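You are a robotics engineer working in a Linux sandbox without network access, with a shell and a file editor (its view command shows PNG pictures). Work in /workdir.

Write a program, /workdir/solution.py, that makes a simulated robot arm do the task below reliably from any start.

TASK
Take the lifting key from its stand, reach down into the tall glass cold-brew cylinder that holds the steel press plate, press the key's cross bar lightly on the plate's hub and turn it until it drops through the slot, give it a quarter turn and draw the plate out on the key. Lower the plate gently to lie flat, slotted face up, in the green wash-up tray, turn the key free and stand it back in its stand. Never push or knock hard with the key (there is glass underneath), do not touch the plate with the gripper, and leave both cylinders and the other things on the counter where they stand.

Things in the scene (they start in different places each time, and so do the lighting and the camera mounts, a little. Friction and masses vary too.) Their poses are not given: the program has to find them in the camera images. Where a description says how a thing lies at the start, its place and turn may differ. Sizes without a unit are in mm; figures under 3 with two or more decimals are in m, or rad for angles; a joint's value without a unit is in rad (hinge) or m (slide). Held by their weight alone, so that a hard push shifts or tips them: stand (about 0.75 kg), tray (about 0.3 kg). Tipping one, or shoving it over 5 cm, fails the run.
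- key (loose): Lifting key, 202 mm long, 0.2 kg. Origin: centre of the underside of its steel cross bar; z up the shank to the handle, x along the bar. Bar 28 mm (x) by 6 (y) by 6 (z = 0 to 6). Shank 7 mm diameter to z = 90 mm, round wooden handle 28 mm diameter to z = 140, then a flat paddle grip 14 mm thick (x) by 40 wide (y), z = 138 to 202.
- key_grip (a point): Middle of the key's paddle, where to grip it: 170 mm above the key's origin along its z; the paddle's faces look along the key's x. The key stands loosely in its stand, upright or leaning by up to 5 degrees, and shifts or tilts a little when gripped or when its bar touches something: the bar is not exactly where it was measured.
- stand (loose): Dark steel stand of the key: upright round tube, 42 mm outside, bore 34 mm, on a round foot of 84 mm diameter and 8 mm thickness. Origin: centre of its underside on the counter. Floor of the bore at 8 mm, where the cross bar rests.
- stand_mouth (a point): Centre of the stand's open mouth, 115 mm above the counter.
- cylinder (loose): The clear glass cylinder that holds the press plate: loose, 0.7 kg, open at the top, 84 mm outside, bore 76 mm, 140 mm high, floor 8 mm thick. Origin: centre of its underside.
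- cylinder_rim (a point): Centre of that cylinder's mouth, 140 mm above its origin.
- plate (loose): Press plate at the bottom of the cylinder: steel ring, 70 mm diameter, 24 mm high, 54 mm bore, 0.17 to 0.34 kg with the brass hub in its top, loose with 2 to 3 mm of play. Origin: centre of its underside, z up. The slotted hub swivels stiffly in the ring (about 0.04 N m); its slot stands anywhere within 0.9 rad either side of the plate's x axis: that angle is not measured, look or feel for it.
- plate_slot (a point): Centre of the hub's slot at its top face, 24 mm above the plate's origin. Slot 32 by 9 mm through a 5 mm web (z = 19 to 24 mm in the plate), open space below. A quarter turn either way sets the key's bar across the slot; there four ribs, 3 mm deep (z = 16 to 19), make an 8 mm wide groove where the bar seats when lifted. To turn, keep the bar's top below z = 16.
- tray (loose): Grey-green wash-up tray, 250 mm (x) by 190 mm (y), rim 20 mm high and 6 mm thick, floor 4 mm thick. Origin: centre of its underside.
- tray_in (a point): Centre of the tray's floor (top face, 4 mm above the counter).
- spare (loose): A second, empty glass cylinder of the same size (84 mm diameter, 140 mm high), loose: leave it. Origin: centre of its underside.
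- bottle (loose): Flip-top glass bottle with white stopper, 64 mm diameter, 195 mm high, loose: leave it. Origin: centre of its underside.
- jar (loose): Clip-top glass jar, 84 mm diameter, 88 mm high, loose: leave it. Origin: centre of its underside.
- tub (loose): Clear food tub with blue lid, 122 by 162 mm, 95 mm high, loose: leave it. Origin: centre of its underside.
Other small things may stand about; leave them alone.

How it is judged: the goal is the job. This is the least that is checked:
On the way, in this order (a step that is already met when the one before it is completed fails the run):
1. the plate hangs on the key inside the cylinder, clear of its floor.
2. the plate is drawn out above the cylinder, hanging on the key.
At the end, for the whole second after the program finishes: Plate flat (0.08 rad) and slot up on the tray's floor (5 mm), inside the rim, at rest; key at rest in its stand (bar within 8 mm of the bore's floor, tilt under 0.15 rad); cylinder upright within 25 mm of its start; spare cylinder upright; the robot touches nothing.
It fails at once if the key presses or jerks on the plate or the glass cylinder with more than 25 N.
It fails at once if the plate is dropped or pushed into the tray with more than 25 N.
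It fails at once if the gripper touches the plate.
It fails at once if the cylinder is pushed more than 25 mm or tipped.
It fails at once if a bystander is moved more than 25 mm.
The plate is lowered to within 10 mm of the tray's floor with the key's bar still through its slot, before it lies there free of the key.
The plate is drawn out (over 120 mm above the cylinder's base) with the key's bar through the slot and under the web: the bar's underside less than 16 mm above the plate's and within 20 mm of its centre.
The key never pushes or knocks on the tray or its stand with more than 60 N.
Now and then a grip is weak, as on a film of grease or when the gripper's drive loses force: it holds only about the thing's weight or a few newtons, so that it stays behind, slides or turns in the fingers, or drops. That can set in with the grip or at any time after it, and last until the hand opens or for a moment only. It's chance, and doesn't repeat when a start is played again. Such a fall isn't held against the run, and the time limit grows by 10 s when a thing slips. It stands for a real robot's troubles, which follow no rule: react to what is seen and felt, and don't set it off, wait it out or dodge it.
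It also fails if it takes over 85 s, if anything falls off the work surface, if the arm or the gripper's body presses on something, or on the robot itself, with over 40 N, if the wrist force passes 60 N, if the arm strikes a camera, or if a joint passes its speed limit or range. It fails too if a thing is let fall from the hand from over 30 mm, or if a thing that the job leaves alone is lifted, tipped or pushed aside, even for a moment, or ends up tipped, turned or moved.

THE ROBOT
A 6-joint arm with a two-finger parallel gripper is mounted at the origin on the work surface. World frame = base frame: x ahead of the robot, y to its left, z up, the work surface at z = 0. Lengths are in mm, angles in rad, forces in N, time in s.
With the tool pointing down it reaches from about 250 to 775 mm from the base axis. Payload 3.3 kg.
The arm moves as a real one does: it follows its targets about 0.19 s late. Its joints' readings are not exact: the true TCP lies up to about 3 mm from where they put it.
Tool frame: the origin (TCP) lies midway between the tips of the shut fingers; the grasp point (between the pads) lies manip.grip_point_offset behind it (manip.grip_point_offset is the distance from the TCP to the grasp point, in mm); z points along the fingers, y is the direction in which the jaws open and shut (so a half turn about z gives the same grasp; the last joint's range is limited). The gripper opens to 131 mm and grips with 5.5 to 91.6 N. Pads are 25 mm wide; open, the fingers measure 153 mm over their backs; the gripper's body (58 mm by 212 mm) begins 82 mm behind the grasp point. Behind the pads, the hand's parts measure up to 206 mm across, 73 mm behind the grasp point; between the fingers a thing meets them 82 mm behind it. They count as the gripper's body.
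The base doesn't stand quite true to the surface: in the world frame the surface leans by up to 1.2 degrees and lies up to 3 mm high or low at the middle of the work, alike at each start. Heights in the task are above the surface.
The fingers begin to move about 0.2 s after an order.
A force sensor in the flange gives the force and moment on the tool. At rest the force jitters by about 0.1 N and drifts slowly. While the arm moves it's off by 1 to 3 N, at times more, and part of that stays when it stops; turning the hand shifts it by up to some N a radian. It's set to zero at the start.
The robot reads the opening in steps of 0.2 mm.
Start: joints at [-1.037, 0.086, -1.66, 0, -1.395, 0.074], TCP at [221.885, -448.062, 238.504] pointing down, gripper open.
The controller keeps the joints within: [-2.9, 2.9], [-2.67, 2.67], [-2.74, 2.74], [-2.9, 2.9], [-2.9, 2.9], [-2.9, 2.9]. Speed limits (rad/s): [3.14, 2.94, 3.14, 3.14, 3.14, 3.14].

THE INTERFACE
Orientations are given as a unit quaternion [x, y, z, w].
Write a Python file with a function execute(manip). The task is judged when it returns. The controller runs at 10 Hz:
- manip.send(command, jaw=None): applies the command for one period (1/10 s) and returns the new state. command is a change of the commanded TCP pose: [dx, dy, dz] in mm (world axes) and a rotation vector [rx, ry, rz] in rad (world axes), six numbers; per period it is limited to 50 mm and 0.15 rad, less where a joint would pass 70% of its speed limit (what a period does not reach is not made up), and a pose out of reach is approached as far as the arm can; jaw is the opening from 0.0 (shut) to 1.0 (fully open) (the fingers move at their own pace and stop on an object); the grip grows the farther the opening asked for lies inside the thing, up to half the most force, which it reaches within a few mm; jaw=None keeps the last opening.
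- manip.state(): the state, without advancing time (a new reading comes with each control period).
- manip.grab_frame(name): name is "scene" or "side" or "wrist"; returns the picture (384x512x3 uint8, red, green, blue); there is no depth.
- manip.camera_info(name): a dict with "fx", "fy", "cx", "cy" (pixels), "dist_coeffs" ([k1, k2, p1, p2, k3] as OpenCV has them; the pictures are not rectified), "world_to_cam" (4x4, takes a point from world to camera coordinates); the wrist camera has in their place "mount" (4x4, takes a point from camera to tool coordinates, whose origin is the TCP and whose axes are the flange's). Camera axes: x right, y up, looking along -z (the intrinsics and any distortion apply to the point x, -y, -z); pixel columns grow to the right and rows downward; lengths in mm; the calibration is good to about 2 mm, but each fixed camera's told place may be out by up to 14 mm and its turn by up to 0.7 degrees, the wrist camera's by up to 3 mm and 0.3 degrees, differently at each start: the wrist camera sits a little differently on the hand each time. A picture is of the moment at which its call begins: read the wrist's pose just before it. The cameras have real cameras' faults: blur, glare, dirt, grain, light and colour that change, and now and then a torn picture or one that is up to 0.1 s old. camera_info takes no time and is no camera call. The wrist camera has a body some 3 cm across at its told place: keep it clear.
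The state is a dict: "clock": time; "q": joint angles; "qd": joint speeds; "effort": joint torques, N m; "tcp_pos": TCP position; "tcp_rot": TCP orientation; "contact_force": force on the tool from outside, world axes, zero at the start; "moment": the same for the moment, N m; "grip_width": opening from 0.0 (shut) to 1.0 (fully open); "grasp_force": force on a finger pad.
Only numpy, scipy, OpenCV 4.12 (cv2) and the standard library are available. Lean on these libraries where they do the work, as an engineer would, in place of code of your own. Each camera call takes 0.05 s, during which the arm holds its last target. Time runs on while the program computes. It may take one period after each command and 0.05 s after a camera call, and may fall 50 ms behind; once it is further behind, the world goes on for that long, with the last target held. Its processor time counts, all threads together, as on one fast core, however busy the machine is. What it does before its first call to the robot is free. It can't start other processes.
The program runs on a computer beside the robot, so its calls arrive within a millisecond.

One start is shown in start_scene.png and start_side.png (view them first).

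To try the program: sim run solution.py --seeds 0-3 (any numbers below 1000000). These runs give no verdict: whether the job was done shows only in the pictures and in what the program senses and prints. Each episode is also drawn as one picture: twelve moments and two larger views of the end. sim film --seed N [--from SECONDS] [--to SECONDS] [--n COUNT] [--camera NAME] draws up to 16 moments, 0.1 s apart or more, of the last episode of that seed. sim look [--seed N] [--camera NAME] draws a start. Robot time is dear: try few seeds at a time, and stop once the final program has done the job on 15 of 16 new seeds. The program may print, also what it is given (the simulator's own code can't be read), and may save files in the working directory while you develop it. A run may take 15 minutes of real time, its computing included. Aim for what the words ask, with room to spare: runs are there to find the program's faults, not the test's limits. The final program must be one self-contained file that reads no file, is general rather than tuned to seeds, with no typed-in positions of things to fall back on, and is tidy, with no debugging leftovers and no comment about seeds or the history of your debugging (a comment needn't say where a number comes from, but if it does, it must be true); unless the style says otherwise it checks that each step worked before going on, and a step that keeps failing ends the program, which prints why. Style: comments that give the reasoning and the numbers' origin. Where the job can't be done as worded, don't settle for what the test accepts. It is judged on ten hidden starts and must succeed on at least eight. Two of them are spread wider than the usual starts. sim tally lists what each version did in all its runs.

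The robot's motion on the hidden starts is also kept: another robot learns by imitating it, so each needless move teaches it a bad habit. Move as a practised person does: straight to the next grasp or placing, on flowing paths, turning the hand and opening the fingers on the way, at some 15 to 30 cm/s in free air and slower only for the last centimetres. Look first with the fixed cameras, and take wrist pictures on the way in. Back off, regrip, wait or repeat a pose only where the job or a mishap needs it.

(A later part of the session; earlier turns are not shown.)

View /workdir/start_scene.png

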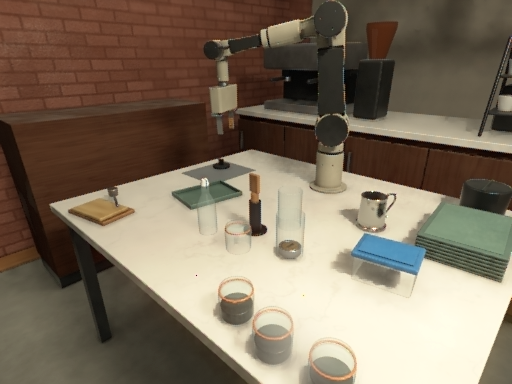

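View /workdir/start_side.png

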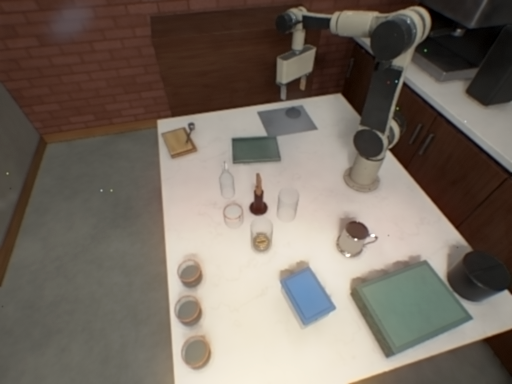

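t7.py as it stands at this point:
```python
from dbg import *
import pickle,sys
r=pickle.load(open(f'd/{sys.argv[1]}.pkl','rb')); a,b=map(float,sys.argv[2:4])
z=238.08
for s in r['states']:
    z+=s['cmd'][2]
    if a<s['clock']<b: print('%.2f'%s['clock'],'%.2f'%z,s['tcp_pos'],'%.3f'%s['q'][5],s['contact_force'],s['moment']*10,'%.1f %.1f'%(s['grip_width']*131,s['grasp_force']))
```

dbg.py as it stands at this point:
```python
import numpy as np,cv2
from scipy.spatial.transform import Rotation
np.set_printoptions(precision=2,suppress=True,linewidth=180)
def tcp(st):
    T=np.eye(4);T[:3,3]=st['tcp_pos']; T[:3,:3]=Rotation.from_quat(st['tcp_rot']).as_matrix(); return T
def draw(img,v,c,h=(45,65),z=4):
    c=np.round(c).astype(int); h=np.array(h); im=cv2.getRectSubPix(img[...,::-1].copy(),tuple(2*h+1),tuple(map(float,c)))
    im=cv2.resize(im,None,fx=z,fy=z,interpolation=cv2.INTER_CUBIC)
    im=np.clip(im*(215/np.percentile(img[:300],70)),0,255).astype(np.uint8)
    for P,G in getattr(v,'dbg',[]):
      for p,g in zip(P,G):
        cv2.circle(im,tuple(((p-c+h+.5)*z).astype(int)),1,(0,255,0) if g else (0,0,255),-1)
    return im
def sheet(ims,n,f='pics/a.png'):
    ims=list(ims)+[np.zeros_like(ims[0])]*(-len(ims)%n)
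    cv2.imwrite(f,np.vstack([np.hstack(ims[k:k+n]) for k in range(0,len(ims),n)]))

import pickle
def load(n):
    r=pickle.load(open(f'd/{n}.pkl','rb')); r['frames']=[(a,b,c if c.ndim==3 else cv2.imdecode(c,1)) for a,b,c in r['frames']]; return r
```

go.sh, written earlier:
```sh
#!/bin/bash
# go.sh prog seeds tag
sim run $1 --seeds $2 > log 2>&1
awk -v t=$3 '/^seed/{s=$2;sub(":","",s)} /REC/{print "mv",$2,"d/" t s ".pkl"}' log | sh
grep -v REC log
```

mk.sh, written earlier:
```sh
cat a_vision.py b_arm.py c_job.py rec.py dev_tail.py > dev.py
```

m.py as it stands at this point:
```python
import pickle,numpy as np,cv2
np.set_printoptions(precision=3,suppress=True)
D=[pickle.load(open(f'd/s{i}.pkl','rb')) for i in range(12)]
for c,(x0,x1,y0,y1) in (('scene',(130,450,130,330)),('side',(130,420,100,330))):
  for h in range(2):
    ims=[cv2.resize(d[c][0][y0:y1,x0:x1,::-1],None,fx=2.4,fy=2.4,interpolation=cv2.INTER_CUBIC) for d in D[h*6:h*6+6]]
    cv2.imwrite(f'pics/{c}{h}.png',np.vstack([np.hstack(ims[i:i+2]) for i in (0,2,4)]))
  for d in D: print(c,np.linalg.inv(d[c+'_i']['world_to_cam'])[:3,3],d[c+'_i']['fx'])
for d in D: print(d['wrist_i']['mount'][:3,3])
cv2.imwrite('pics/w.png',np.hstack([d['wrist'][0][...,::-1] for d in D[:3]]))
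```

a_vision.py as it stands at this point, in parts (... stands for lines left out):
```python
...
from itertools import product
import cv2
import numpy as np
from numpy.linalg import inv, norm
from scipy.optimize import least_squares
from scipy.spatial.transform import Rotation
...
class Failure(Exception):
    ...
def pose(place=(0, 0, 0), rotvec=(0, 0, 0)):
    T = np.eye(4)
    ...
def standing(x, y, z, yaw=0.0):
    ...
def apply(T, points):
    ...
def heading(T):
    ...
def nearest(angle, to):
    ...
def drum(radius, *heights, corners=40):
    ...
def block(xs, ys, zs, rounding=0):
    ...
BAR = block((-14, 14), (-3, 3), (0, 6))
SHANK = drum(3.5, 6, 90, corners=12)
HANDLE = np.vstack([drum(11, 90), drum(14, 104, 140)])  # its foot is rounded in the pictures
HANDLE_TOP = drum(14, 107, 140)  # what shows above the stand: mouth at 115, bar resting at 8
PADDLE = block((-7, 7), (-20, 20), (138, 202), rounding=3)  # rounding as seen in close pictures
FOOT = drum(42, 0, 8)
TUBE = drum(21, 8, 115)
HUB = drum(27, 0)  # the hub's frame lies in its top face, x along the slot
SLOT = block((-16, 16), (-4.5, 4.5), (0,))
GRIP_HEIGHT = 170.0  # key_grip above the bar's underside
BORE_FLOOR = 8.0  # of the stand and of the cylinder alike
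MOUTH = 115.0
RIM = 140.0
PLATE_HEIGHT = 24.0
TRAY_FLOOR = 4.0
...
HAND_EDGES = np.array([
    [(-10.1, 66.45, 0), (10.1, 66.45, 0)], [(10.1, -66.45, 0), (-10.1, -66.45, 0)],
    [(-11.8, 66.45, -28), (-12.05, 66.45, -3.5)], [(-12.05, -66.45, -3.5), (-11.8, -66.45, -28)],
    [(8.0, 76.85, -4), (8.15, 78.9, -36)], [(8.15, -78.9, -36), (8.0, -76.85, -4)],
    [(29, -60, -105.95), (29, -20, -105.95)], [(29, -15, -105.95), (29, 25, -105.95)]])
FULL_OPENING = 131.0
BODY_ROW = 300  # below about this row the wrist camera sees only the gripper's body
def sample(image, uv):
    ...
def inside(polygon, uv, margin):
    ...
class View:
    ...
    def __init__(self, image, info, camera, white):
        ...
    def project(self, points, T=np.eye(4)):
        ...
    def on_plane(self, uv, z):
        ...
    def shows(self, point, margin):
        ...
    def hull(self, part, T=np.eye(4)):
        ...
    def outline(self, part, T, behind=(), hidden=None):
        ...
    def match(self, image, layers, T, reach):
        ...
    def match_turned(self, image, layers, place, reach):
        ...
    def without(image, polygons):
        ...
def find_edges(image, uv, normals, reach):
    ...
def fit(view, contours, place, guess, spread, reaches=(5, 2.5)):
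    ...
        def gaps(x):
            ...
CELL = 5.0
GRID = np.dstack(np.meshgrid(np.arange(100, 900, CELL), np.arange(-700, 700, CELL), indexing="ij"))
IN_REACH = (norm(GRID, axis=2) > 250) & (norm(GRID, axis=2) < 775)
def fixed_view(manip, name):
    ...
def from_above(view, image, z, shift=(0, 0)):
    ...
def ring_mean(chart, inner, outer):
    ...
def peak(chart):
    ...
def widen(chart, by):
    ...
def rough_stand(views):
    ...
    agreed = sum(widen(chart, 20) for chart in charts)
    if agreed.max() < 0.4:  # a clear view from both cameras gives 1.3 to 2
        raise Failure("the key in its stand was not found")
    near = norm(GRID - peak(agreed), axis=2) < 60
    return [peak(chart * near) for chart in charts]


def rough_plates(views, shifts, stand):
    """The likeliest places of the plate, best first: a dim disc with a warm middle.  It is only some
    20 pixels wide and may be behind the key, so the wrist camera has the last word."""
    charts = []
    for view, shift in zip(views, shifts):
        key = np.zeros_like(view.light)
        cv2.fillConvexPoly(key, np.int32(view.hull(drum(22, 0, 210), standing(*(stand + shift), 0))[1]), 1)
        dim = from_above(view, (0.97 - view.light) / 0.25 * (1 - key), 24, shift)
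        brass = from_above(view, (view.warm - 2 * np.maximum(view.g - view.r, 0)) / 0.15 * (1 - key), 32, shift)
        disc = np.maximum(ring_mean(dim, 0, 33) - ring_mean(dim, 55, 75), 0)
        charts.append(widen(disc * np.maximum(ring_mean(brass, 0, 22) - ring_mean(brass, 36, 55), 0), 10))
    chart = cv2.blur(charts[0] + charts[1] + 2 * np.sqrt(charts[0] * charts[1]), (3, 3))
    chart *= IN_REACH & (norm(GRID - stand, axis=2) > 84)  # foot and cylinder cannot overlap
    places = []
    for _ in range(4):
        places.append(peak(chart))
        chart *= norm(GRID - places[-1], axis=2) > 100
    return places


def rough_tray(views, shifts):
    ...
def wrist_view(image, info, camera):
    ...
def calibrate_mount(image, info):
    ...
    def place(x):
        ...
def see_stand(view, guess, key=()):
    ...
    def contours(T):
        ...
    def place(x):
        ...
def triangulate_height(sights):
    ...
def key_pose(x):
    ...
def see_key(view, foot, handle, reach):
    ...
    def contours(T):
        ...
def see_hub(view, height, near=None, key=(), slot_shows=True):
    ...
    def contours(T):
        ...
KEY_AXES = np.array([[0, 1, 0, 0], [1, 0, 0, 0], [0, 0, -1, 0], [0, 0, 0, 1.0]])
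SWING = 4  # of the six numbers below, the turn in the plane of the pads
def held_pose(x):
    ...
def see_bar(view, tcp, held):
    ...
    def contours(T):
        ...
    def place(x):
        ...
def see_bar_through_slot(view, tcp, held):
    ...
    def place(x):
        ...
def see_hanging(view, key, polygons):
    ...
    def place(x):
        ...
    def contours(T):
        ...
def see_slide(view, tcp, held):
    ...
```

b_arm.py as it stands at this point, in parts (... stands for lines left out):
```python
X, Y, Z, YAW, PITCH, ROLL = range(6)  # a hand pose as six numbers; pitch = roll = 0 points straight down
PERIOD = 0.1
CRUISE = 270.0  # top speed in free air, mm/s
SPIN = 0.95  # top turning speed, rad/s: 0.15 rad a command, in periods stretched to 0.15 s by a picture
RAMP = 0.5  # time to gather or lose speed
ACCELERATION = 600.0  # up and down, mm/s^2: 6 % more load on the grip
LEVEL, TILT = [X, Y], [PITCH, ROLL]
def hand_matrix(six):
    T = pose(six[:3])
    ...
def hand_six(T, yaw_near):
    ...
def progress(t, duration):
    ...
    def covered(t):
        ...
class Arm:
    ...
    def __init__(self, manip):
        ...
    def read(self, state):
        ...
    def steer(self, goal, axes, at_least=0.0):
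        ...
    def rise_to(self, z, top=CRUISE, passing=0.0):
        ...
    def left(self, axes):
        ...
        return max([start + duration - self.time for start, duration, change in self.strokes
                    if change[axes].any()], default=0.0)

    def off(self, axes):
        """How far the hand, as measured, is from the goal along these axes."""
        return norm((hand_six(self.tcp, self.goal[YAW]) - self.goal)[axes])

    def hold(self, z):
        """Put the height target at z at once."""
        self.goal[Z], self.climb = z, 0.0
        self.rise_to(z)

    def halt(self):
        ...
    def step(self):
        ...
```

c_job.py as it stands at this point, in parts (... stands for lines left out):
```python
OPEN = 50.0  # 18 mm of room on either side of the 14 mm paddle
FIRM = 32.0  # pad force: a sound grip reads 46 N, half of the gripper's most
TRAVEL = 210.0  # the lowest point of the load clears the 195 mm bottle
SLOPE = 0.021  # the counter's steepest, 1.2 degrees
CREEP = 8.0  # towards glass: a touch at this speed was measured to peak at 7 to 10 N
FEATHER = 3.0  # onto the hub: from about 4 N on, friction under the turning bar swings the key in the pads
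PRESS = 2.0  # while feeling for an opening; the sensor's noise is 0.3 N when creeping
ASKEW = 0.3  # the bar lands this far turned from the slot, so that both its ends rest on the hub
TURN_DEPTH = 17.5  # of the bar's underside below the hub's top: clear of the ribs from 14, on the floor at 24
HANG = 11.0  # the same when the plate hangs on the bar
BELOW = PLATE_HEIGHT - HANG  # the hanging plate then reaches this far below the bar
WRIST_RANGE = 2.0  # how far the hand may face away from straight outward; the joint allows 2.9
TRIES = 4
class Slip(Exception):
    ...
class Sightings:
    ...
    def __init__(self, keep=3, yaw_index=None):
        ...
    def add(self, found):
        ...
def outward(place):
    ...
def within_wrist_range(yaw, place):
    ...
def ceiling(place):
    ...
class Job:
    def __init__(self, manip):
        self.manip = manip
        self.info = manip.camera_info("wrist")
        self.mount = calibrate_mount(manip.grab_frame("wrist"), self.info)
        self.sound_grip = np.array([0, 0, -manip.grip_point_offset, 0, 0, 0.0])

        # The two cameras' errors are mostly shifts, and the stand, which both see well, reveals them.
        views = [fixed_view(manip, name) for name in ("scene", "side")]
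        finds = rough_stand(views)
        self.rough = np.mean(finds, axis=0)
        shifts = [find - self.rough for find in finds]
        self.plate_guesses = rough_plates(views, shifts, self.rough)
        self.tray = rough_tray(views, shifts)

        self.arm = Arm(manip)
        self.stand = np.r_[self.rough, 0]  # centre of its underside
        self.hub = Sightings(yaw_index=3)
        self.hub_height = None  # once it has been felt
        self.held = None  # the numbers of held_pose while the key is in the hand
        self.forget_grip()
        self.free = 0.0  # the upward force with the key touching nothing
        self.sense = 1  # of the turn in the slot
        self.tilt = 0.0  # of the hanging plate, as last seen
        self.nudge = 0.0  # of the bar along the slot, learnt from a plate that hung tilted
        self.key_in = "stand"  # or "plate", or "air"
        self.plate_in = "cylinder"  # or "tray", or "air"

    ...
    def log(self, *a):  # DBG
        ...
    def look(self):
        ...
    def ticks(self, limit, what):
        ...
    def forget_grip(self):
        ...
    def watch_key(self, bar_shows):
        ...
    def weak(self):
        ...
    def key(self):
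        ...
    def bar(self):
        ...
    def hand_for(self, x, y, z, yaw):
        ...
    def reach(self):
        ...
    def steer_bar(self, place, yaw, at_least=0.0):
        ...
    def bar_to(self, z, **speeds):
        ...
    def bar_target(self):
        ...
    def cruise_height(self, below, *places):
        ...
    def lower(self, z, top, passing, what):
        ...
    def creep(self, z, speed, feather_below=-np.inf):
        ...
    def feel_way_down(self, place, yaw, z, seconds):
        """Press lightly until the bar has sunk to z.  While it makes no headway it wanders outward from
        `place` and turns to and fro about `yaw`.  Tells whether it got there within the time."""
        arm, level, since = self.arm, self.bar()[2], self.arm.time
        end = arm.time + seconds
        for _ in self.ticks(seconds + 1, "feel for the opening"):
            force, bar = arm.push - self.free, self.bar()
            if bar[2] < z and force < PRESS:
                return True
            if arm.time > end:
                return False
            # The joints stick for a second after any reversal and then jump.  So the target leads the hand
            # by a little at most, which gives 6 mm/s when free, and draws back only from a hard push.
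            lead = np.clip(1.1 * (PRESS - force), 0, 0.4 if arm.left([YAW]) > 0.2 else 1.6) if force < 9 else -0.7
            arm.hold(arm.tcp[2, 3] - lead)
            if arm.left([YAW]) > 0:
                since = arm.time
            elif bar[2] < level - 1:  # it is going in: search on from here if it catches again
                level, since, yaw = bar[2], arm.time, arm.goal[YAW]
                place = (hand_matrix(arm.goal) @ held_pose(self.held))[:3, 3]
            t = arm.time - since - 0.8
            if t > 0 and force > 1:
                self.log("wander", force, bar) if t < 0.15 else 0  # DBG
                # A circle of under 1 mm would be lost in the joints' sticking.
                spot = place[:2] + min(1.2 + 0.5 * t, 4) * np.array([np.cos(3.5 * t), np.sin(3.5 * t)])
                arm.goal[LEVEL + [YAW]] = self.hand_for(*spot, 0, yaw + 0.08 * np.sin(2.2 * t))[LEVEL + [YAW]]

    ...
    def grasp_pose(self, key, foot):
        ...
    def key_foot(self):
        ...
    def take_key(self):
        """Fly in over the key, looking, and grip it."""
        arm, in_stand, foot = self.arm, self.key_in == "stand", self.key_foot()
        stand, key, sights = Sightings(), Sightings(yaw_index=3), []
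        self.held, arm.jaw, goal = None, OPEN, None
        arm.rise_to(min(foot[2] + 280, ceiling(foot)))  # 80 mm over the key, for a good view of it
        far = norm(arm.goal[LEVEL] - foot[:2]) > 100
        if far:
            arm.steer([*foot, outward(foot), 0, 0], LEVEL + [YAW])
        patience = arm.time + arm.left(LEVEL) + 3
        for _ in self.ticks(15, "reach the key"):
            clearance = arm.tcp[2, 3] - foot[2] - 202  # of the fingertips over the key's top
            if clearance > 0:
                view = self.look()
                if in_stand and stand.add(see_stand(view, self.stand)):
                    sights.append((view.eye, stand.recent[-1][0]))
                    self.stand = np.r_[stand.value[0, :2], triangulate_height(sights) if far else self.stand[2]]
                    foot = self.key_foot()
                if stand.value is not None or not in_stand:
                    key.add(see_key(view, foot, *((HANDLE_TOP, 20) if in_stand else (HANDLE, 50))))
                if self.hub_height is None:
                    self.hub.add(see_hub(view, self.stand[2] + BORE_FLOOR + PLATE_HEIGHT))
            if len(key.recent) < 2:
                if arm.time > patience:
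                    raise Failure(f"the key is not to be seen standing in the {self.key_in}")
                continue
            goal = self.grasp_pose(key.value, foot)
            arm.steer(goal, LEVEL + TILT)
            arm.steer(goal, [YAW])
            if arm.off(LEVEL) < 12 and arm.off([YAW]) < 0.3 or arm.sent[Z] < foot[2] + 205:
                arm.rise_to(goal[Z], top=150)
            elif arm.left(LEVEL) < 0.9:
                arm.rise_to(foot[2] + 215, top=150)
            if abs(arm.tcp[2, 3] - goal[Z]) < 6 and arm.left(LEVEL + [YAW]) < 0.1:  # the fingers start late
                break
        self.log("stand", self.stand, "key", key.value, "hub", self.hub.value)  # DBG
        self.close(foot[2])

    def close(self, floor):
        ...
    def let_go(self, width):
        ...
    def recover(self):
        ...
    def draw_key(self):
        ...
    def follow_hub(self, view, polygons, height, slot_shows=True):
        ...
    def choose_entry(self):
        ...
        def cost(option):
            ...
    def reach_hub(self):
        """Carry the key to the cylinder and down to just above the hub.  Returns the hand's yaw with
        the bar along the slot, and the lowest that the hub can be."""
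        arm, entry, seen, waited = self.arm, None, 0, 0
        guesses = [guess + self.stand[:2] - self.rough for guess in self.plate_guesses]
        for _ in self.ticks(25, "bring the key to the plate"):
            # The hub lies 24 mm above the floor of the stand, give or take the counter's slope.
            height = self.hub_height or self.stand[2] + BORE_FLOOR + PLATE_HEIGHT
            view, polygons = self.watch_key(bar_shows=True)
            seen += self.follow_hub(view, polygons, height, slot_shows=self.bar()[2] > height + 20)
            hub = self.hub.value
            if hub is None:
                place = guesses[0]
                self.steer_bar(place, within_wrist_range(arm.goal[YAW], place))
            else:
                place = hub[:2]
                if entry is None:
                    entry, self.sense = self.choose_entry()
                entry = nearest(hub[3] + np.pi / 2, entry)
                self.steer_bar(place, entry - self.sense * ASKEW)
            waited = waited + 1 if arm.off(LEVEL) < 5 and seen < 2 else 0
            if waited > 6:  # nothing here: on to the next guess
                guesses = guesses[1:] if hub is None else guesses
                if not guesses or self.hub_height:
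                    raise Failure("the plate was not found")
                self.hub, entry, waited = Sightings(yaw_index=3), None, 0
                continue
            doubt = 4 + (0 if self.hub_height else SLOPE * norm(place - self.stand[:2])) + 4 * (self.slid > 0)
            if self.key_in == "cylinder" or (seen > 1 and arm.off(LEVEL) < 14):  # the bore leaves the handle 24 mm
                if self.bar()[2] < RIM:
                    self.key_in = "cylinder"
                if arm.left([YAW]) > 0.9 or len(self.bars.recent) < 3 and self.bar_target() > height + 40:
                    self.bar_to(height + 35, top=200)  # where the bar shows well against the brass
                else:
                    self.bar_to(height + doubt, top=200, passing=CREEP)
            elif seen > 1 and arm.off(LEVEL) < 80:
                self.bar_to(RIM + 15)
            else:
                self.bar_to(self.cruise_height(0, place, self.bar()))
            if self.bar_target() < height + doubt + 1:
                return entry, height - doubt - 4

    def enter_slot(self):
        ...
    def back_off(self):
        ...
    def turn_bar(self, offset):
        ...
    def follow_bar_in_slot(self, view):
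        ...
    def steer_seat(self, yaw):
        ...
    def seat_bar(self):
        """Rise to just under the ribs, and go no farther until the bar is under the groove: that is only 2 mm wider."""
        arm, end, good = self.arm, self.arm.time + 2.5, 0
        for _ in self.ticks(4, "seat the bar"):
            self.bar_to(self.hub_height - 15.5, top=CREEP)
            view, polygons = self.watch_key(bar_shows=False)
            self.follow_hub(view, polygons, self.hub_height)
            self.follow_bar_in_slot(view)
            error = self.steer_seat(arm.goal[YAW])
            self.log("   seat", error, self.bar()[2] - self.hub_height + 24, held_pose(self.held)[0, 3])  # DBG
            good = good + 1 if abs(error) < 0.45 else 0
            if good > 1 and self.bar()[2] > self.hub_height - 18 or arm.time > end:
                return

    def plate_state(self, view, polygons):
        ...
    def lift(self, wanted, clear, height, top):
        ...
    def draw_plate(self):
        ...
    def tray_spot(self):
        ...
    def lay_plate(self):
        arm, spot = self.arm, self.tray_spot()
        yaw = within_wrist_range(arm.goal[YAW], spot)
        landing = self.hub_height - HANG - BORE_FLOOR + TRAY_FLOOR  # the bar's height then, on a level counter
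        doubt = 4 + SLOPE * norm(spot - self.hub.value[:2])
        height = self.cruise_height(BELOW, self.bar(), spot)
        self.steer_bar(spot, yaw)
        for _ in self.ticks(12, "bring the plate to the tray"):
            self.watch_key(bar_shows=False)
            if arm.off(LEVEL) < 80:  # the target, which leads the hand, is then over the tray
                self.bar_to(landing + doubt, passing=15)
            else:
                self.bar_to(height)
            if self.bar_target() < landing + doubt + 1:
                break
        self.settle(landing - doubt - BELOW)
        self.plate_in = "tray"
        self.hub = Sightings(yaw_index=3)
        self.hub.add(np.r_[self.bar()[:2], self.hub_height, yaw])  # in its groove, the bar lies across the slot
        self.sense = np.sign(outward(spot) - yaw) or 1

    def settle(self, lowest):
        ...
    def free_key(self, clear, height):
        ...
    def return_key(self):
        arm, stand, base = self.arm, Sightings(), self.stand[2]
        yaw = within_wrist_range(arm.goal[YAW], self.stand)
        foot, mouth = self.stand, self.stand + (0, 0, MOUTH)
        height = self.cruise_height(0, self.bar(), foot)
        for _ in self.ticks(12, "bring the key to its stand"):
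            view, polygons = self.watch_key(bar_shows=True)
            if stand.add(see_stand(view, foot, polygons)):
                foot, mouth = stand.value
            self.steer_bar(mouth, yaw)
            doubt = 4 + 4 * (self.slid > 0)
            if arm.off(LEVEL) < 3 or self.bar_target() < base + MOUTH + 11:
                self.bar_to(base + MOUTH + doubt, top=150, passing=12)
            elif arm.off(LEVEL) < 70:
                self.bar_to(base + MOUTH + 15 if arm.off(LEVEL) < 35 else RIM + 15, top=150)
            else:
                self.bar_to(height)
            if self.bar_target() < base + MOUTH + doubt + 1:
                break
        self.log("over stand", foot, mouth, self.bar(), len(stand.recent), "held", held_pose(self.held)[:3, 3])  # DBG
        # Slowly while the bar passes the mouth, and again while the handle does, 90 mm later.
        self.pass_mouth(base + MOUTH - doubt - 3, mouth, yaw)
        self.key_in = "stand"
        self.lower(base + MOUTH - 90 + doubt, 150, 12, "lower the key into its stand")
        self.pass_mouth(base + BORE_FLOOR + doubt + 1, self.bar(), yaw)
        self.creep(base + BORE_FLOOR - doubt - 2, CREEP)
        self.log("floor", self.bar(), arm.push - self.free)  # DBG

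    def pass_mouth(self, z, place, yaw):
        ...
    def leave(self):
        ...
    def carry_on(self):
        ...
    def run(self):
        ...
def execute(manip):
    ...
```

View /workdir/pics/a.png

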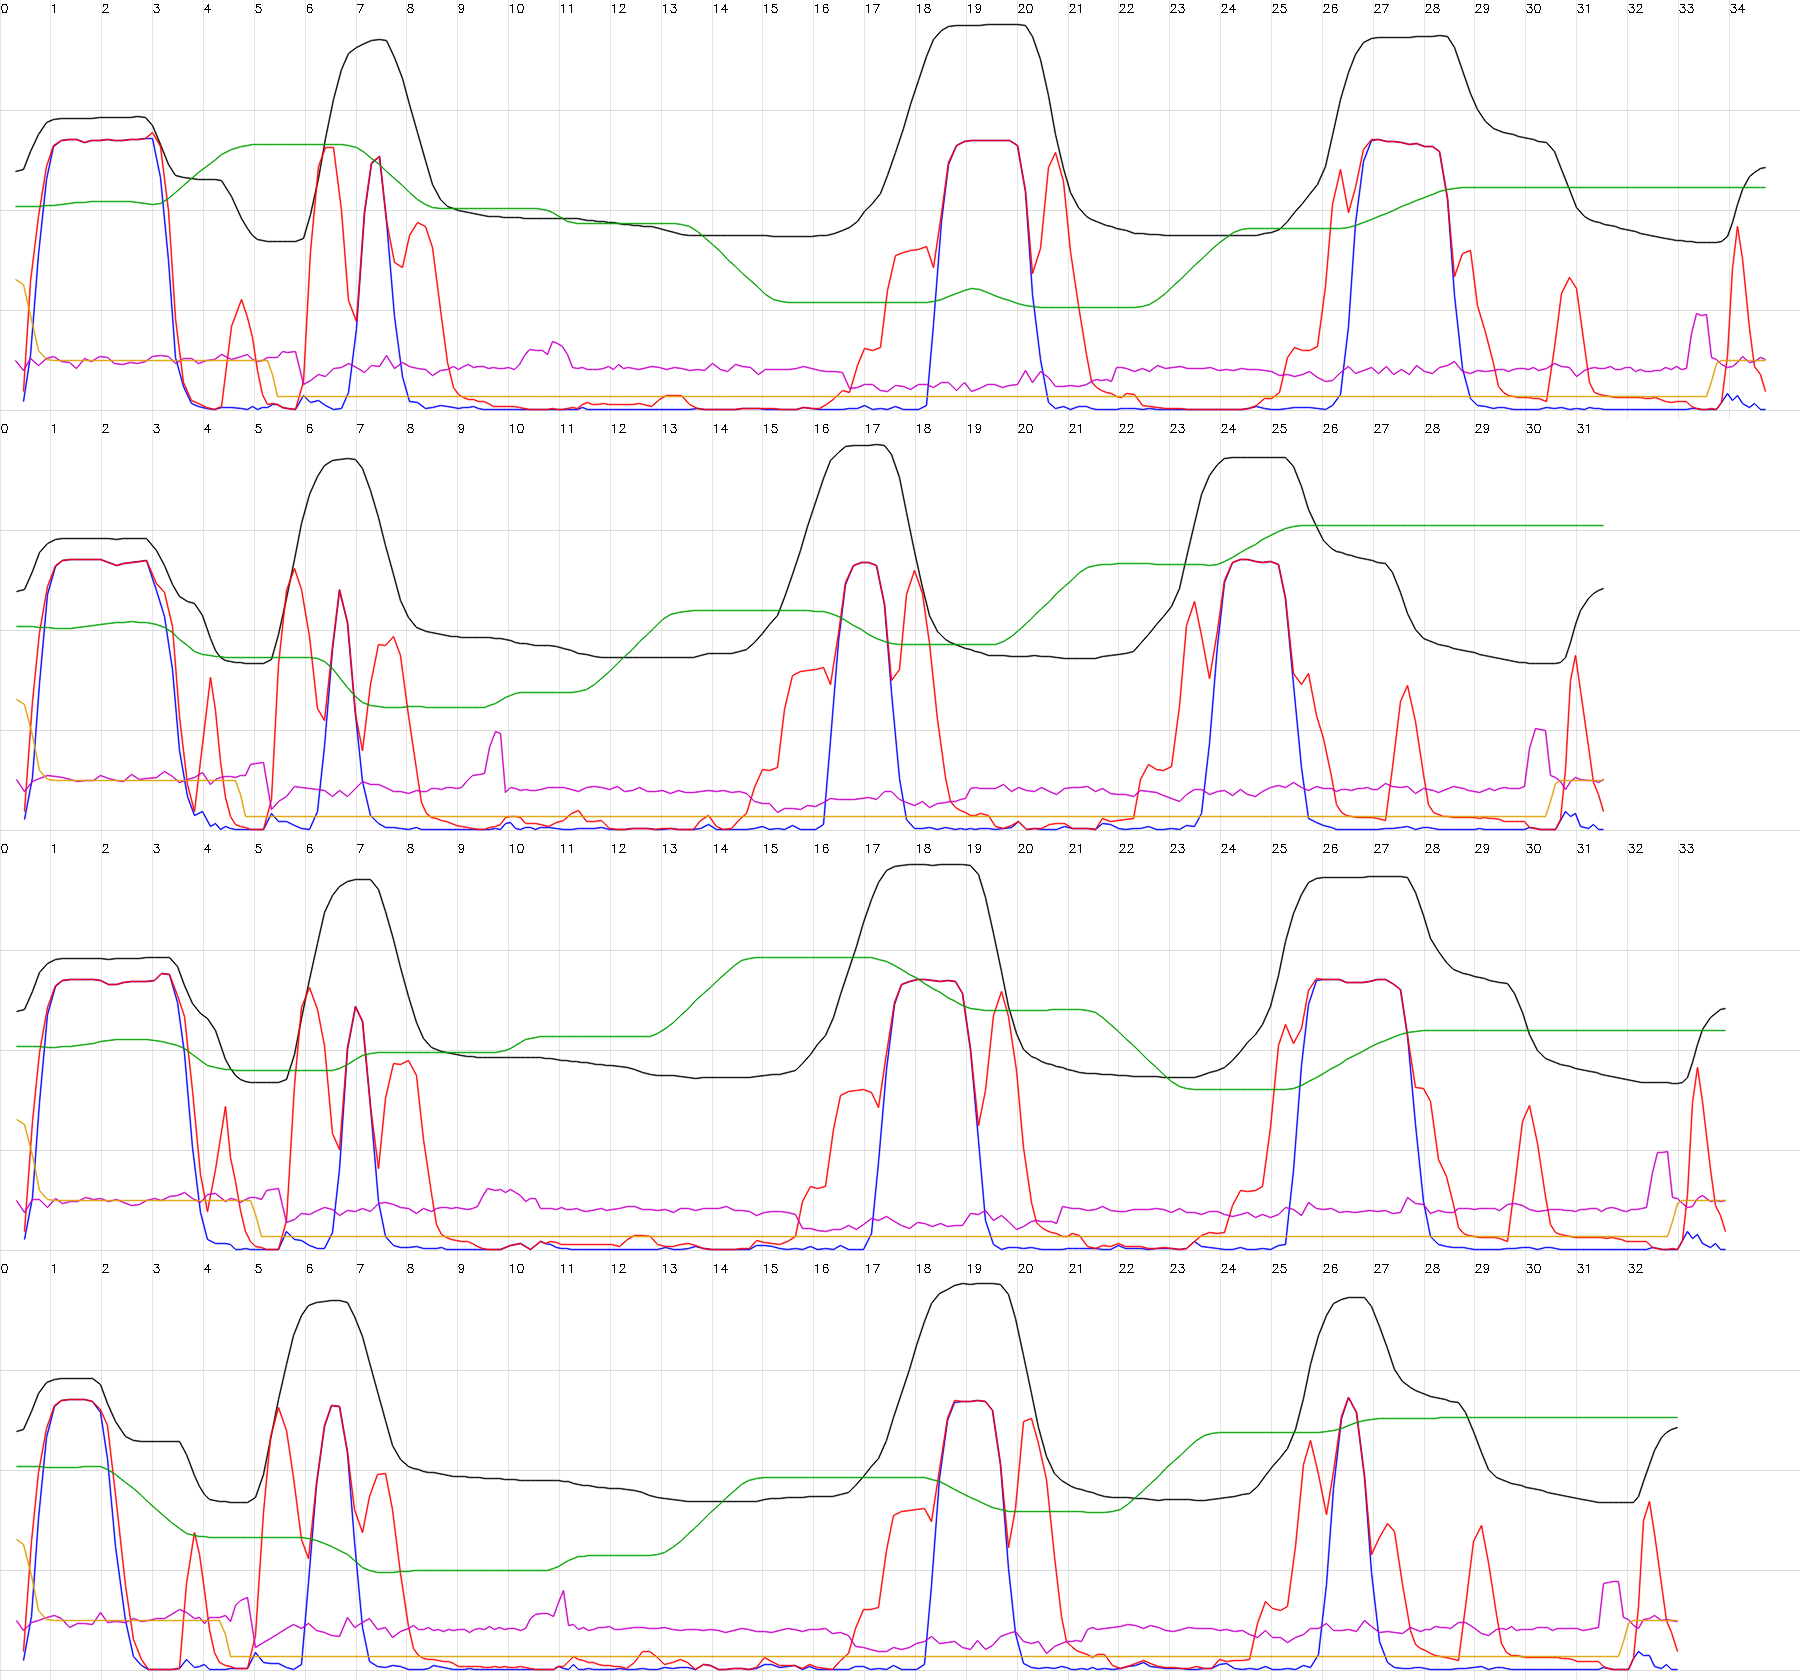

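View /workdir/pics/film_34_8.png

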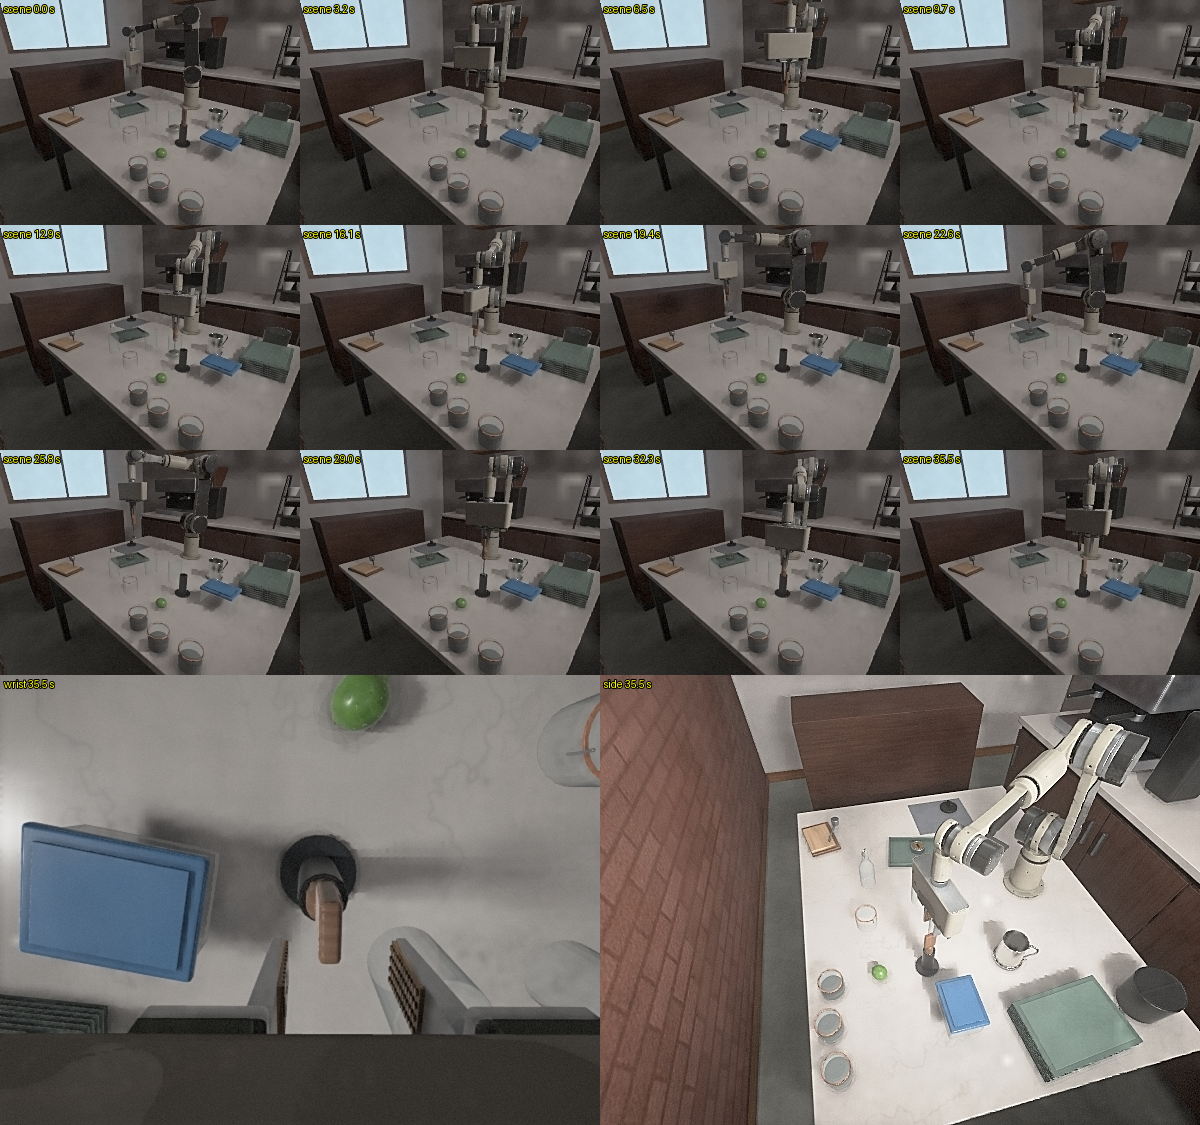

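```bash
cd /workdir; sed -i 's/z=238.08/z=238.51/' t7.py; python3 t7.py h5 8.9 11.8; echo; python3 t7.py h2 10.2 11.5; cat > t14.py <<'E'
from a_vision import *
from dbg import *
import time
class M:
    def __init__(s,d): s.d=d
    def camera_info(s,n): return s.d[n+'_i']
    def grab_frame(s,n): return s.d[n][1]
tr={0:2.29,2:2.75,4:.45,5:2.65,8:2.56,10:.15}
for i in range(12):
    d=pickle.load(open(f'd/s{i}.pkl','rb'))
    V=[fixed_view(M(d),c) for c in('scene','side')]; f=rough_stand(V); Y=np.arange(0,np.pi,np.pi/18); t=time.time()
    S=np.array([[v.match(v.warm,[(PADDLE,1),(HANDLE_TOP,1)],standing(*p,8,y),6)[0] for y in Y] for v,p in zip(V,f)])
    print(i,tr.get(i),'%.2f'%Y[S.sum(0).argmax()],Y[S.argmax(1)],(S.sum(0)*100).astype(int),'%.3f'%(time.time()-t))
E
python3 t14.py
```

```text
8.98 192.54 [424.86  93.37 193.17] -1.550 [ 1.45 -5.97 -1.71] [-4.37 -0.9   2.1 ] 13.8 45.7
9.08 192.24 [424.87  93.38 192.84] -1.550 [ 1.25 -5.72 -1.56] [-4.14 -1.15  1.87] 13.8 45.7
9.18 191.94 [424.9   93.37 192.57] -1.550 [ 1.52 -5.7  -0.06] [-4.14 -0.57  1.91] 13.8 45.7
9.28 192.58 [424.97  93.39 192.48] -1.550 [ 1.38 -5.72  0.94] [-4.27  0.1   2.08] 13.8 45.7
9.43 192.58 [424.97  93.4  192.49] -1.550 [ 1.41 -5.69  1.08] [-4.27  0.04  1.88] 13.8 45.7
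9.53 192.49 [424.96  93.39 192.48] -1.542 [ 1.53 -6.1   1.34] [-4.4  -0.93  2.22] 13.8 45.7
9.63 192.48 [424.91  93.37 192.26] -1.517 [ 1.74 -5.64  6.43] [-3.64 -0.75  2.21] 13.8 45.7
9.73 192.26 [425.03  93.39 191.97] -1.473 [ 1.65 -5.68  9.73] [-3.52 -0.29  2.26] 13.8 45.7
9.83 192.68 [425.03  93.41 191.39] -1.413 [ 0.32 -5.32  9.3 ] [-0.79 -0.18  2.05] 13.8 45.7
9.93 192.09 [424.37  93.21 190.38] -1.352 [ 0.89 -5.51 -2.57] [-3.79 -0.49  2.15] 13.8 45.7
10.03 188.78 [423.62  93.   189.21] -1.303 [ 0.59 -6.   -1.46] [-4.22 -0.47  2.16] 13.8 45.7
10.13 187.62 [423.8   93.02 187.92] -1.273 [ 1.28 -5.22 -1.77] [-3.76 -0.91  2.19] 13.8 45.7
10.23 186.32 [423.82  93.02 186.7 ] -1.258 [ 1.21 -5.76 -2.14] [-3.91 -0.39  2.08] 13.8 45.7
10.33 185.10 [424.05  93.08 186.09] -1.252 [ 0.85 -5.81 -1.82] [-4.22 -0.54  2.25] 13.8 45.7
10.43 184.50 [424.27  93.13 185.49] -1.250 [ 0.61 -5.35 -2.02] [-3.92 -0.39  1.99] 13.8 45.7
10.53 183.90 [424.34  93.13 184.87] -1.249 [ 0.76 -5.05 -2.16] [-3.38 -0.52  2.03] 13.8 45.7
10.63 183.90 [424.49  92.89 184.43] -1.249 [ 0.66 -5.59 -1.98] [-3.86 -0.3   1.94] 13.8 45.7
10.78 181.65 [424.53  93.22 184.11] -1.248 [ 1.01 -5.74 -1.5 ] [-4.11 -0.17  1.99] 13.8 45.7
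10.93 179.40 [424.64  93.45 183.08] -1.248 [ 0.32 -5.74 -1.55] [-4.26 -0.07  2.01] 13.8 45.7
11.08 177.15 [424.72  93.54 181.66] -1.248 [ 0.96 -5.55 -1.5 ] [-4.11 -0.44  2.15] 13.8 45.7
11.23 174.98 [424.71  93.54 179.23] -1.248 [ 1.03 -5.91 -1.93] [-4.3  -0.52  2.24] 13.8 45.7
11.38 174.98 [424.45  93.49 176.27] -1.237 [ 0.71 -5.24 -2.27] [-3.92 -0.3   2.1 ] 13.8 45.7
11.53 174.98 [424.31  93.4  175.05] -1.189 [ 0.56 -5.71 -1.47] [-3.83 -0.09  2.16] 13.8 45.7
11.68 174.98 [424.03  93.36 173.84] -1.092 [ 0.55 -6.18 -1.24] [-4.04  0.01  2.39] 13.8 45.7

10.22 189.30 [513.32 104.21 189.83] -2.009 [-3.02  0.68 -2.06] [-0.45 -0.58  0.3 ] 13.8 45.8
10.32 189.00 [513.33 104.21 189.54] -2.009 [-2.94  0.63 -1.78] [-0.36 -0.41  0.34] 13.8 45.8
10.43 188.70 [513.37 104.22 189.36] -2.009 [-3.41  0.69  0.24] [-0.35  0.42  0.61] 13.8 45.8
10.53 189.37 [513.43 104.23 189.32] -2.009 [-3.63  0.6   1.01] [-0.81  1.25  0.34] 13.8 45.8
10.68 189.37 [513.42 104.23 189.31] -2.009 [-3.32  0.55  1.32] [-0.67  1.08  0.36] 13.8 45.8
10.78 189.32 [513.43 104.23 189.31] -2.001 [-3.33  0.86  1.29] [-0.34  0.79  0.4 ] 13.8 45.8
10.88 189.32 [513.44 104.25 189.31] -1.977 [-4.19  0.83  0.76] [0.33 0.64 0.44] 13.8 45.8
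10.97 189.32 [513.74 104.19 189.17] -1.933 [-3.41  1.46  3.46] [1.76 1.41 0.54] 13.8 45.8
11.07 189.17 [513.88 104.12 188.82] -1.874 [-3.56  1.98  5.98] [3.16 2.25 0.5 ] 13.8 45.8
11.18 188.83 [513.85 104.05 188.02] -1.813 [-2.89  1.71 -1.2 ] [-0.12 -0.64  0.39] 13.8 45.8
11.28 186.46 [513.33 103.84 186.82] -1.764 [-3.15  2.04 -0.85] [-0.58 -0.44  0.51] 13.8 45.8
11.38 185.64 [513.37 103.83 185.77] -1.735 [-3.18  0.74 -1.92] [-0.41 -0.54  0.43] 13.8 45.8
11.47 184.18 [513.4  103.83 184.87] -1.720 [-3.28  0.91 -1.57] [-0.37 -0.46  0.32] 13.8 45.8
0 2.29 2.44 [2.27 2.44] [160 158 157 155 153 153 153 154 156 159 164 169 175 181 182 177 170 161] 0.023
1 None 2.79 [2.79 2.79] [177 172 169 165 164 162 161 162 164 166 169 170 168 165 176 182 184 181] 0.021
2 2.75 2.62 [2.62 2.97] [170 167 164 162 160 160 160 160 161 163 166 170 173 175 175 177 176 173] 0.020
3 None 0.00 [2.97 0.17] [184 184 181 179 177 175 174 173 175 174 175 174 172 167 168 175 179 181] 0.024
4 0.45 0.00 [0.   0.17] [177 177 174 171 168 166 165 164 165 166 166 166 163 160 154 163 171 175] 0.021
5 2.65 2.44 [2.44 0.  ] [166 164 163 162 162 161 161 161 163 166 169 171 170 172 174 172 168 167] 0.025
6 None 2.79 [2.79 2.79] [158 155 152 150 148 147 148 148 150 150 147 142 136 149 158 163 164 162] 0.025
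7 None 2.62 [2.44 2.97] [150 146 142 139 138 136 137 138 142 143 149 154 159 160 164 164 161 158] 0.023
8 2.56 2.27 [2.27 2.62] [137 131 127 125 125 125 128 131 135 141 149 156 161 163 162 156 149 143] 0.025
9 None 2.97 [2.97 0.  ] [181 180 178 176 174 173 173 174 174 176 177 177 175 169 173 178 180 183] 0.023
10 0.15 0.00 [2.97 0.17] [167 166 165 163 161 160 160 160 159 160 160 157 153 147 156 161 162 166] 0.025
11 None 2.62 [2.62 2.79] [166 162 159 157 156 155 155 156 158 160 161 160 156 165 172 175 174 170] 0.024
```

```bash
cd /workdir; python3 - <<'E'
def edit(f):
    global s,fn
    fn=f; s=open(f).read()
def save(): open(fn,'w').write(s)
def rep(a,b):
    global s
    assert a in s,a
    s=s.replace(a,b)
edit('a_vision.py')
rep('''def rough_plates(''','''def rough_key_yaw(views, finds):
    """Good to some 0.4 rad, which is enough to turn the hand on the way."""
    return max(np.arange(0, np.pi, np.pi / 18), key=lambda yaw: sum(
        view.match(view.warm, [(PADDLE, 1), (HANDLE_TOP, 1)], standing(*find, BORE_FLOOR, yaw), 6)[0]
        for view, find in zip(views, finds)))


def rough_plates(''')
save()
edit('b_arm.py')
rep('''    def hold(self, z):''','''    def to_go(self, axes):
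        """The same for the target; the hand takes the target's path, 0.19 s later."""
        return norm((self.sent - self.goal)[axes])

    def hold(self, z):''')
save()
edit('c_job.py')
rep('''        self.plate_guesses =''','''        self.key_yaw = rough_key_yaw(views, finds)
        self.plate_guesses =''')
rep("arm.steer([*foot, outward(foot), 0, 0], LEVEL + [YAW])","arm.steer([*foot, nearest(self.key_yaw + np.pi / 2, outward(foot) - 0.3), 0, 0], LEVEL + [YAW])")
rep("""            if arm.off(LEVEL) < 12 and arm.off([YAW]) < 0.3 or arm.sent[Z] < foot[2] + 205:
""","""            # Straight on down if the hand will be lined up by the time it gets to the paddle's top.
            spare = (arm.sent[Z] - foot[2] - 205) / 150
            if arm.left(LEVEL + [YAW]) < spare + 0.25 or arm.to_go(LEVEL) < 8 and arm.to_go([YAW]) < 0.25 or spare < 0:
""")
rep("(seen > 1 and arm.off(LEVEL) < 14)","(seen > 1 and arm.to_go(LEVEL) < 10)")
rep("seen > 1 and arm.off(LEVEL) < 80","seen > 1 and arm.to_go(LEVEL) < 55")
rep("if arm.off(LEVEL) < 80:  # the target, which leads the hand, is then over the tray","if arm.to_go(LEVEL) < 60:  # over the tray, whose rim is 95 mm from its middle")
rep("""            if arm.off(LEVEL) < 3 or self.bar_target() < base + MOUTH + 11:""","""            if arm.to_go(LEVEL) < 2 or self.bar_target() < base + MOUTH + 11:""")
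rep("""            elif arm.off(LEVEL) < 70:
                self.bar_to(base + MOUTH + 15 if arm.off(LEVEL) < 35 else RIM + 15, top=150)""","""            elif arm.to_go(LEVEL) < 55:
                self.bar_to(base + MOUTH + 15 if arm.to_go(LEVEL) < 15 else RIM + 15, top=150)""")
rep("""            lead = np.clip(1.1 * (PRESS - force), 0, 0.4 if arm.left([YAW]) > 0.2 else 1.6) if force < 9 else -0.7
            arm.hold(arm.tcp[2, 3] - lead)
""","""            lead = np.clip(1.1 * (PRESS - force), 0, 1.6) if force < 9 else -0.7
            # While the wrist turns, the other joints' friction gives way and they add some 8 N: 0.7 mm offsets most of it.
            arm.hold(touched + 0.7 if arm.left([YAW]) > 0.25 else arm.tcp[2, 3] - lead)
""")
rep("        end = arm.time + seconds\n","        end, touched = arm.time + seconds, arm.tcp[2, 3]\n")
rep("doubt - 2, CREEP)","doubt - 2, CREEP, feather_below=base + BORE_FLOOR + 1)")
s=s.replace('''            self.log("   seat"''','''            0 and self.log("   seat"''')
save()
E
sh mk.sh; ./go.sh dev.py 1,3,6,7,9,10 h | grep -v drawn
```

```text
seed 1: ran (35.43 s, 0.42 s of it while the program computed)
  peaks (forces smoothed over 0.04 s; joint_speed as a share of its limit): {'wrist_N': 10.84, 'joint_speed': 0.34}
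  printed:
      4.5 stand [569.26 215.19   5.14] key [568.21 217.72  12.14  -0.2   -0.01   0.01] hub [429.93 369.85  34.86   0.1 ]
      5.0 grip 13.76 45.79
      8.1 over hub [423.43 372.41  37.14   0.11] held [ -2.99  -1.55 158.82] 9
     10.8 touch [423.79 371.59  34.76   0.11] bar [423.69 372.45  34.76] 2.37
     12.7 through [424.19 371.7   27.09] 0.0
     13.3 turn [423.79 371.19  34.76   0.13] [424.08 371.56  22.53]
     15.5 turned [426.21 371.47  34.76   0.08] 0.12 [424.4  371.17  14.57] -1.43
     16.9    hanging [-0.04  1.56] 27.36
     17.0    hanging [-0.05  1.69] 36.69
     17.8 draw hangs
     21.9 landed 37.48 [-5.12 -4.42 -4.17 -3.88 -3.92 -3.97 -1.63 -1.38]
     22.0 turn [ 464.29 -177.93   37.48    0.12] [ 464.48 -178.21   22.72]
     24.3 turned [ 464.45 -176.76   37.48    0.13] 0.13 [ 464.47 -175.56   17.19] -3.0
     28.5 over stand [568.59 212.95   5.14] [568.67 212.98 120.14] [568.91 211.64 134.41] 3 held [ -3.17  -1.45 158.82]
     32.6 floor [568.98 212.73  13.23] 2.78
     33.9 left [567.06 212.39  13.82   0.18  -0.01   0.01]
seed 3: ran (35.91 s, 0.26 s of it while the program computed)
  peaks (forces smoothed over 0.04 s; joint_speed as a share of its limit): {'wrist_N': 6.14, 'joint_speed': 0.33}
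  printed:
      4.1 stand [542.28  47.36  -0.79] key [542.08  46.65   7.14   0.48  -0.02   0.02] hub None
      4.6 grip 13.76 45.64
      7.9 over hub [536.53 274.32  31.21   1.7 ] held [  0.22  -0.4  158.87] 9
     10.6 touch [536.92 274.05  28.22   1.7 ] bar [536.94 274.39  28.22] 3.93
     12.7 through [537.16 273.76  20.7 ] -0.0
     13.3 turn [536.56 273.72  28.22   1.67] [537.23 273.77  15.91]
     15.6 turned [536.83 271.48  28.22   1.68] 1.68 [535.45 272.02   8.01] 0.09
     16.9    hanging [-0.08  0.88] 27.69
     17.1    hanging [-0.04  0.63] 36.82
     17.8 draw hangs
     22.2 landed 30.54 [-5.46 -5.31 -4.64 -4.68 -4.66 -4.69 -4.76 -2.58 -2.02]
     22.3 turn [ 420.17 -305.49   30.54    1.36] [ 419.96 -305.53   15.79]
     24.6 turned [ 420.02 -302.95   30.54    1.38] 1.37 [ 420.3  -304.16   12.14] -1.75
     28.8 over stand [540.4   46.53  -0.79] [540.42  47.29 114.21] [540.62  46.06 126.39] 3 held [ -0.07   0.22 158.87]
     33.1 floor [540.84  46.93   7.19] 3.43
     34.4 left [541.75  48.     7.51   1.39  -0.02   0.01]
seed 6: ran (35.85 s, 0.25 s of it while the program computed)
  peaks (forces smoothed over 0.04 s; joint_speed as a share of its limit): {'wrist_N': 12.66, 'joint_speed': 0.34}
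  printed:
      4.9 stand [486.39 363.6    0.4 ] key [485.19 367.8    8.15   0.03  -0.     0.01] hub None
      5.4 grip 13.76 45.79
      9.3 over hub [614.31  70.71  32.4    0.82] held [ -3.97  -1.06 158.84] 9
     10.6 touch [613.29  70.74  36.07   0.82] bar [614.89  70.07  36.07] 7.98
     12.3 through [613.43  71.25  28.48] 0.0
     12.9 turn [613.09  70.87  36.07   0.81] [614.01  70.77  25.33]
     15.1 turned [613.5   72.37  36.07   0.81] 0.81 [611.93  70.8   14.54] -0.74
     16.9    hanging [0.22 0.31] 27.6
     17.1    hanging [0.18 0.39] 36.78
     17.8 draw hangs
     21.4 landed 37.53 [-4.2  -4.5  -4.64 -4.92 -4.9  -1.46 -1.32]
     21.5 turn [ 576.86 -341.33   37.53    0.81] [ 576.97 -341.76   23.08]
     23.8 turned [ 577.49 -340.73   37.53    0.84] 0.82 [ 575.71 -341.94   16.09] -2.31
     29.0 over stand [488.88 362.86   0.4 ] [488.26 363.57 115.4 ] [488.57 360.87 127.17] 3 held [ -4.06  -1.01 158.84]
     33.0 floor [488.57 363.26   8.49] 2.64
     34.4 left [488.08 364.13   7.9    0.82   0.01   0.01]
seed 7: ran (34.31 s, 0.51 s of it while the program computed)
  peaks (forces smoothed over 0.04 s; joint_speed as a share of its limit): {'wrist_N': 7.09, 'joint_speed': 0.34}
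  printed:
      4.5 stand [513.42 168.49   1.55] key [512.92 174.89   9.92   2.66   0.     0.02] hub [580.42  52.52  33.04   1.34]
      5.0 grip 13.76 45.79
      7.8 over hub [582.33  53.83  33.55   1.37] held [ -3.96  -1.02 158.77] 9
      9.0 touch [583.08  54.07  35.04   1.37] bar [582.66  53.63  35.04] 2.45
     11.1 through [583.31  53.81  27.35] 0.0
     11.7 turn [582.91  53.98  35.04   1.38] [583.24  53.8   22.56]
     13.9 turned [583.55  53.45  35.04   1.38] 1.38 [583.09  52.93  15.15] 2.98
     16.3    hanging [0.05 0.12] 30.2
     16.5    hanging [0.02 0.29] 39.11
     17.2 draw hangs
     20.7 landed 34.29 [-4.14 -3.36 -3.66 -3.84 -3.69 -2.91 -1.41 -1.33]
     20.9 turn [ 433.25 -294.75   34.29   -1.77] [ 433.36 -294.89   19.49]
     23.1 turned [ 431.74 -293.8    34.29   -1.77] -1.77 [ 431.72 -292.38   13.82] -1.77
     27.5 over stand [512.61 170.4    1.55] [513.08 171.35 116.55] [513.15 169.56 126.1 ] 3 held [ -4.05  -1.08 158.77]
     31.5 floor [513.44 171.17   9.56] 3.21
     32.8 left [515.14 172.52   9.58   1.41  -0.     0.02]
seed 9: ran (33.03 s, 0.53 s of it while the program computed)
  peaks (forces smoothed over 0.04 s; joint_speed as a share of its limit): {'wrist_N': 5.46, 'joint_speed': 0.41}
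  printed:
      4.1 stand [427.6   25.35  -0.95] key [426.89  25.56   6.88   0.08  -0.01   0.02] hub [528.95 -49.89  30.64   1.13]
      4.6 grip 13.76 45.69
      7.4 over hub [528.63 -49.93  31.05   1.13] held [  0.7    0.08 158.77] 9
      8.7 touch [528.7  -50.04  31.97   1.13] bar [529.3  -50.36  31.97] 2.75
     11.0 through [528.83 -50.4   23.93] 0.0
     11.6 turn [528.35 -50.5   31.97   1.12] [528.94 -50.41  19.16]
     13.8 turned [527.75 -51.2   31.97   1.1 ] 1.12 [527.84 -50.76  13.54] -0.47
     15.5    hanging [-0.14  0.51] 30.2
     15.6    hanging [-0.04  0.51] 39.09
     16.4 draw hangs
     19.3 landed 30.86 [-4.2  -4.2  -3.85 -3.85 -4.32 -2.15 -2.01]
     19.5 turn [ 567.83 -309.34   30.86    1.11] [ 568.01 -309.86   16.06]
     21.7 turned [ 567.56 -307.73   30.86    1.11] 1.11 [ 567.85 -310.47   12.22] -2.01
     25.9 over stand [425.42  25.19  -0.95] [425.3   26.   114.05] [425.88  25.5  127.84] 3 held [  0.66  -0.31 158.77]
     30.2 floor [425.9   25.83   6.99] 4.28
     31.6 left [426.3   26.59   7.09   1.13  -0.01   0.01]
seed 10: ran (35.83 s, 0.28 s of it while the program computed)
  peaks (forces smoothed over 0.04 s; joint_speed as a share of its limit): {'wrist_N': 8.11, 'joint_speed': 0.41}
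  printed:
      4.4 stand [505.91 171.82   4.04] key [503.88 178.17  12.14   0.2   -0.01   0.01] hub [496.49   5.67  32.64   0.33]
      4.9 grip 13.76 45.73
      8.5 grip 13.76 45.79
     11.5 over hub [498.54   4.57  36.04   0.3 ] held [ -4.18  -1.12 157.97] 9
     12.6 touch [497.89   4.58  37.92   0.3 ] bar [498.72   4.63  37.92] 3.53
     14.2 through [498.23   4.53  30.18] 0.0
     14.8 turn [497.66   5.28  37.92   0.3 ] [498.46   4.53  26.22]
     17.1 turned [498.39   6.2   37.92   0.3 ] 0.31 [496.41   4.95  17.18] -1.25
     18.7    hanging [0.18 0.41] 27.85
     18.9    hanging [0.18 0.31] 36.83
     19.6 draw hangs
     22.4 landed 35.31 [-5.   -4.07 -4.24 -4.1  -4.08 -1.42 -1.68]
     22.6 turn [ 383.95 -168.42   35.31    0.3 ] [ 383.8  -168.54   20.37]
     24.8 turned [ 385.19 -169.22   35.31    0.31] 0.3 [ 384.07 -169.12   14.96] -2.83
     28.9 over stand [508.54 172.81   4.04] [508.3  172.24 119.04] [508.48 171.56 129.58] 3 held [ -4.69  -1.05 157.95]
     33.0 floor [508.72 171.96  11.97] 5.45
     34.3 left [507.37 175.01  12.     0.33   0.     0.03]
6 run
mv: cannot stat 'RECOVER': No such file or directory
```

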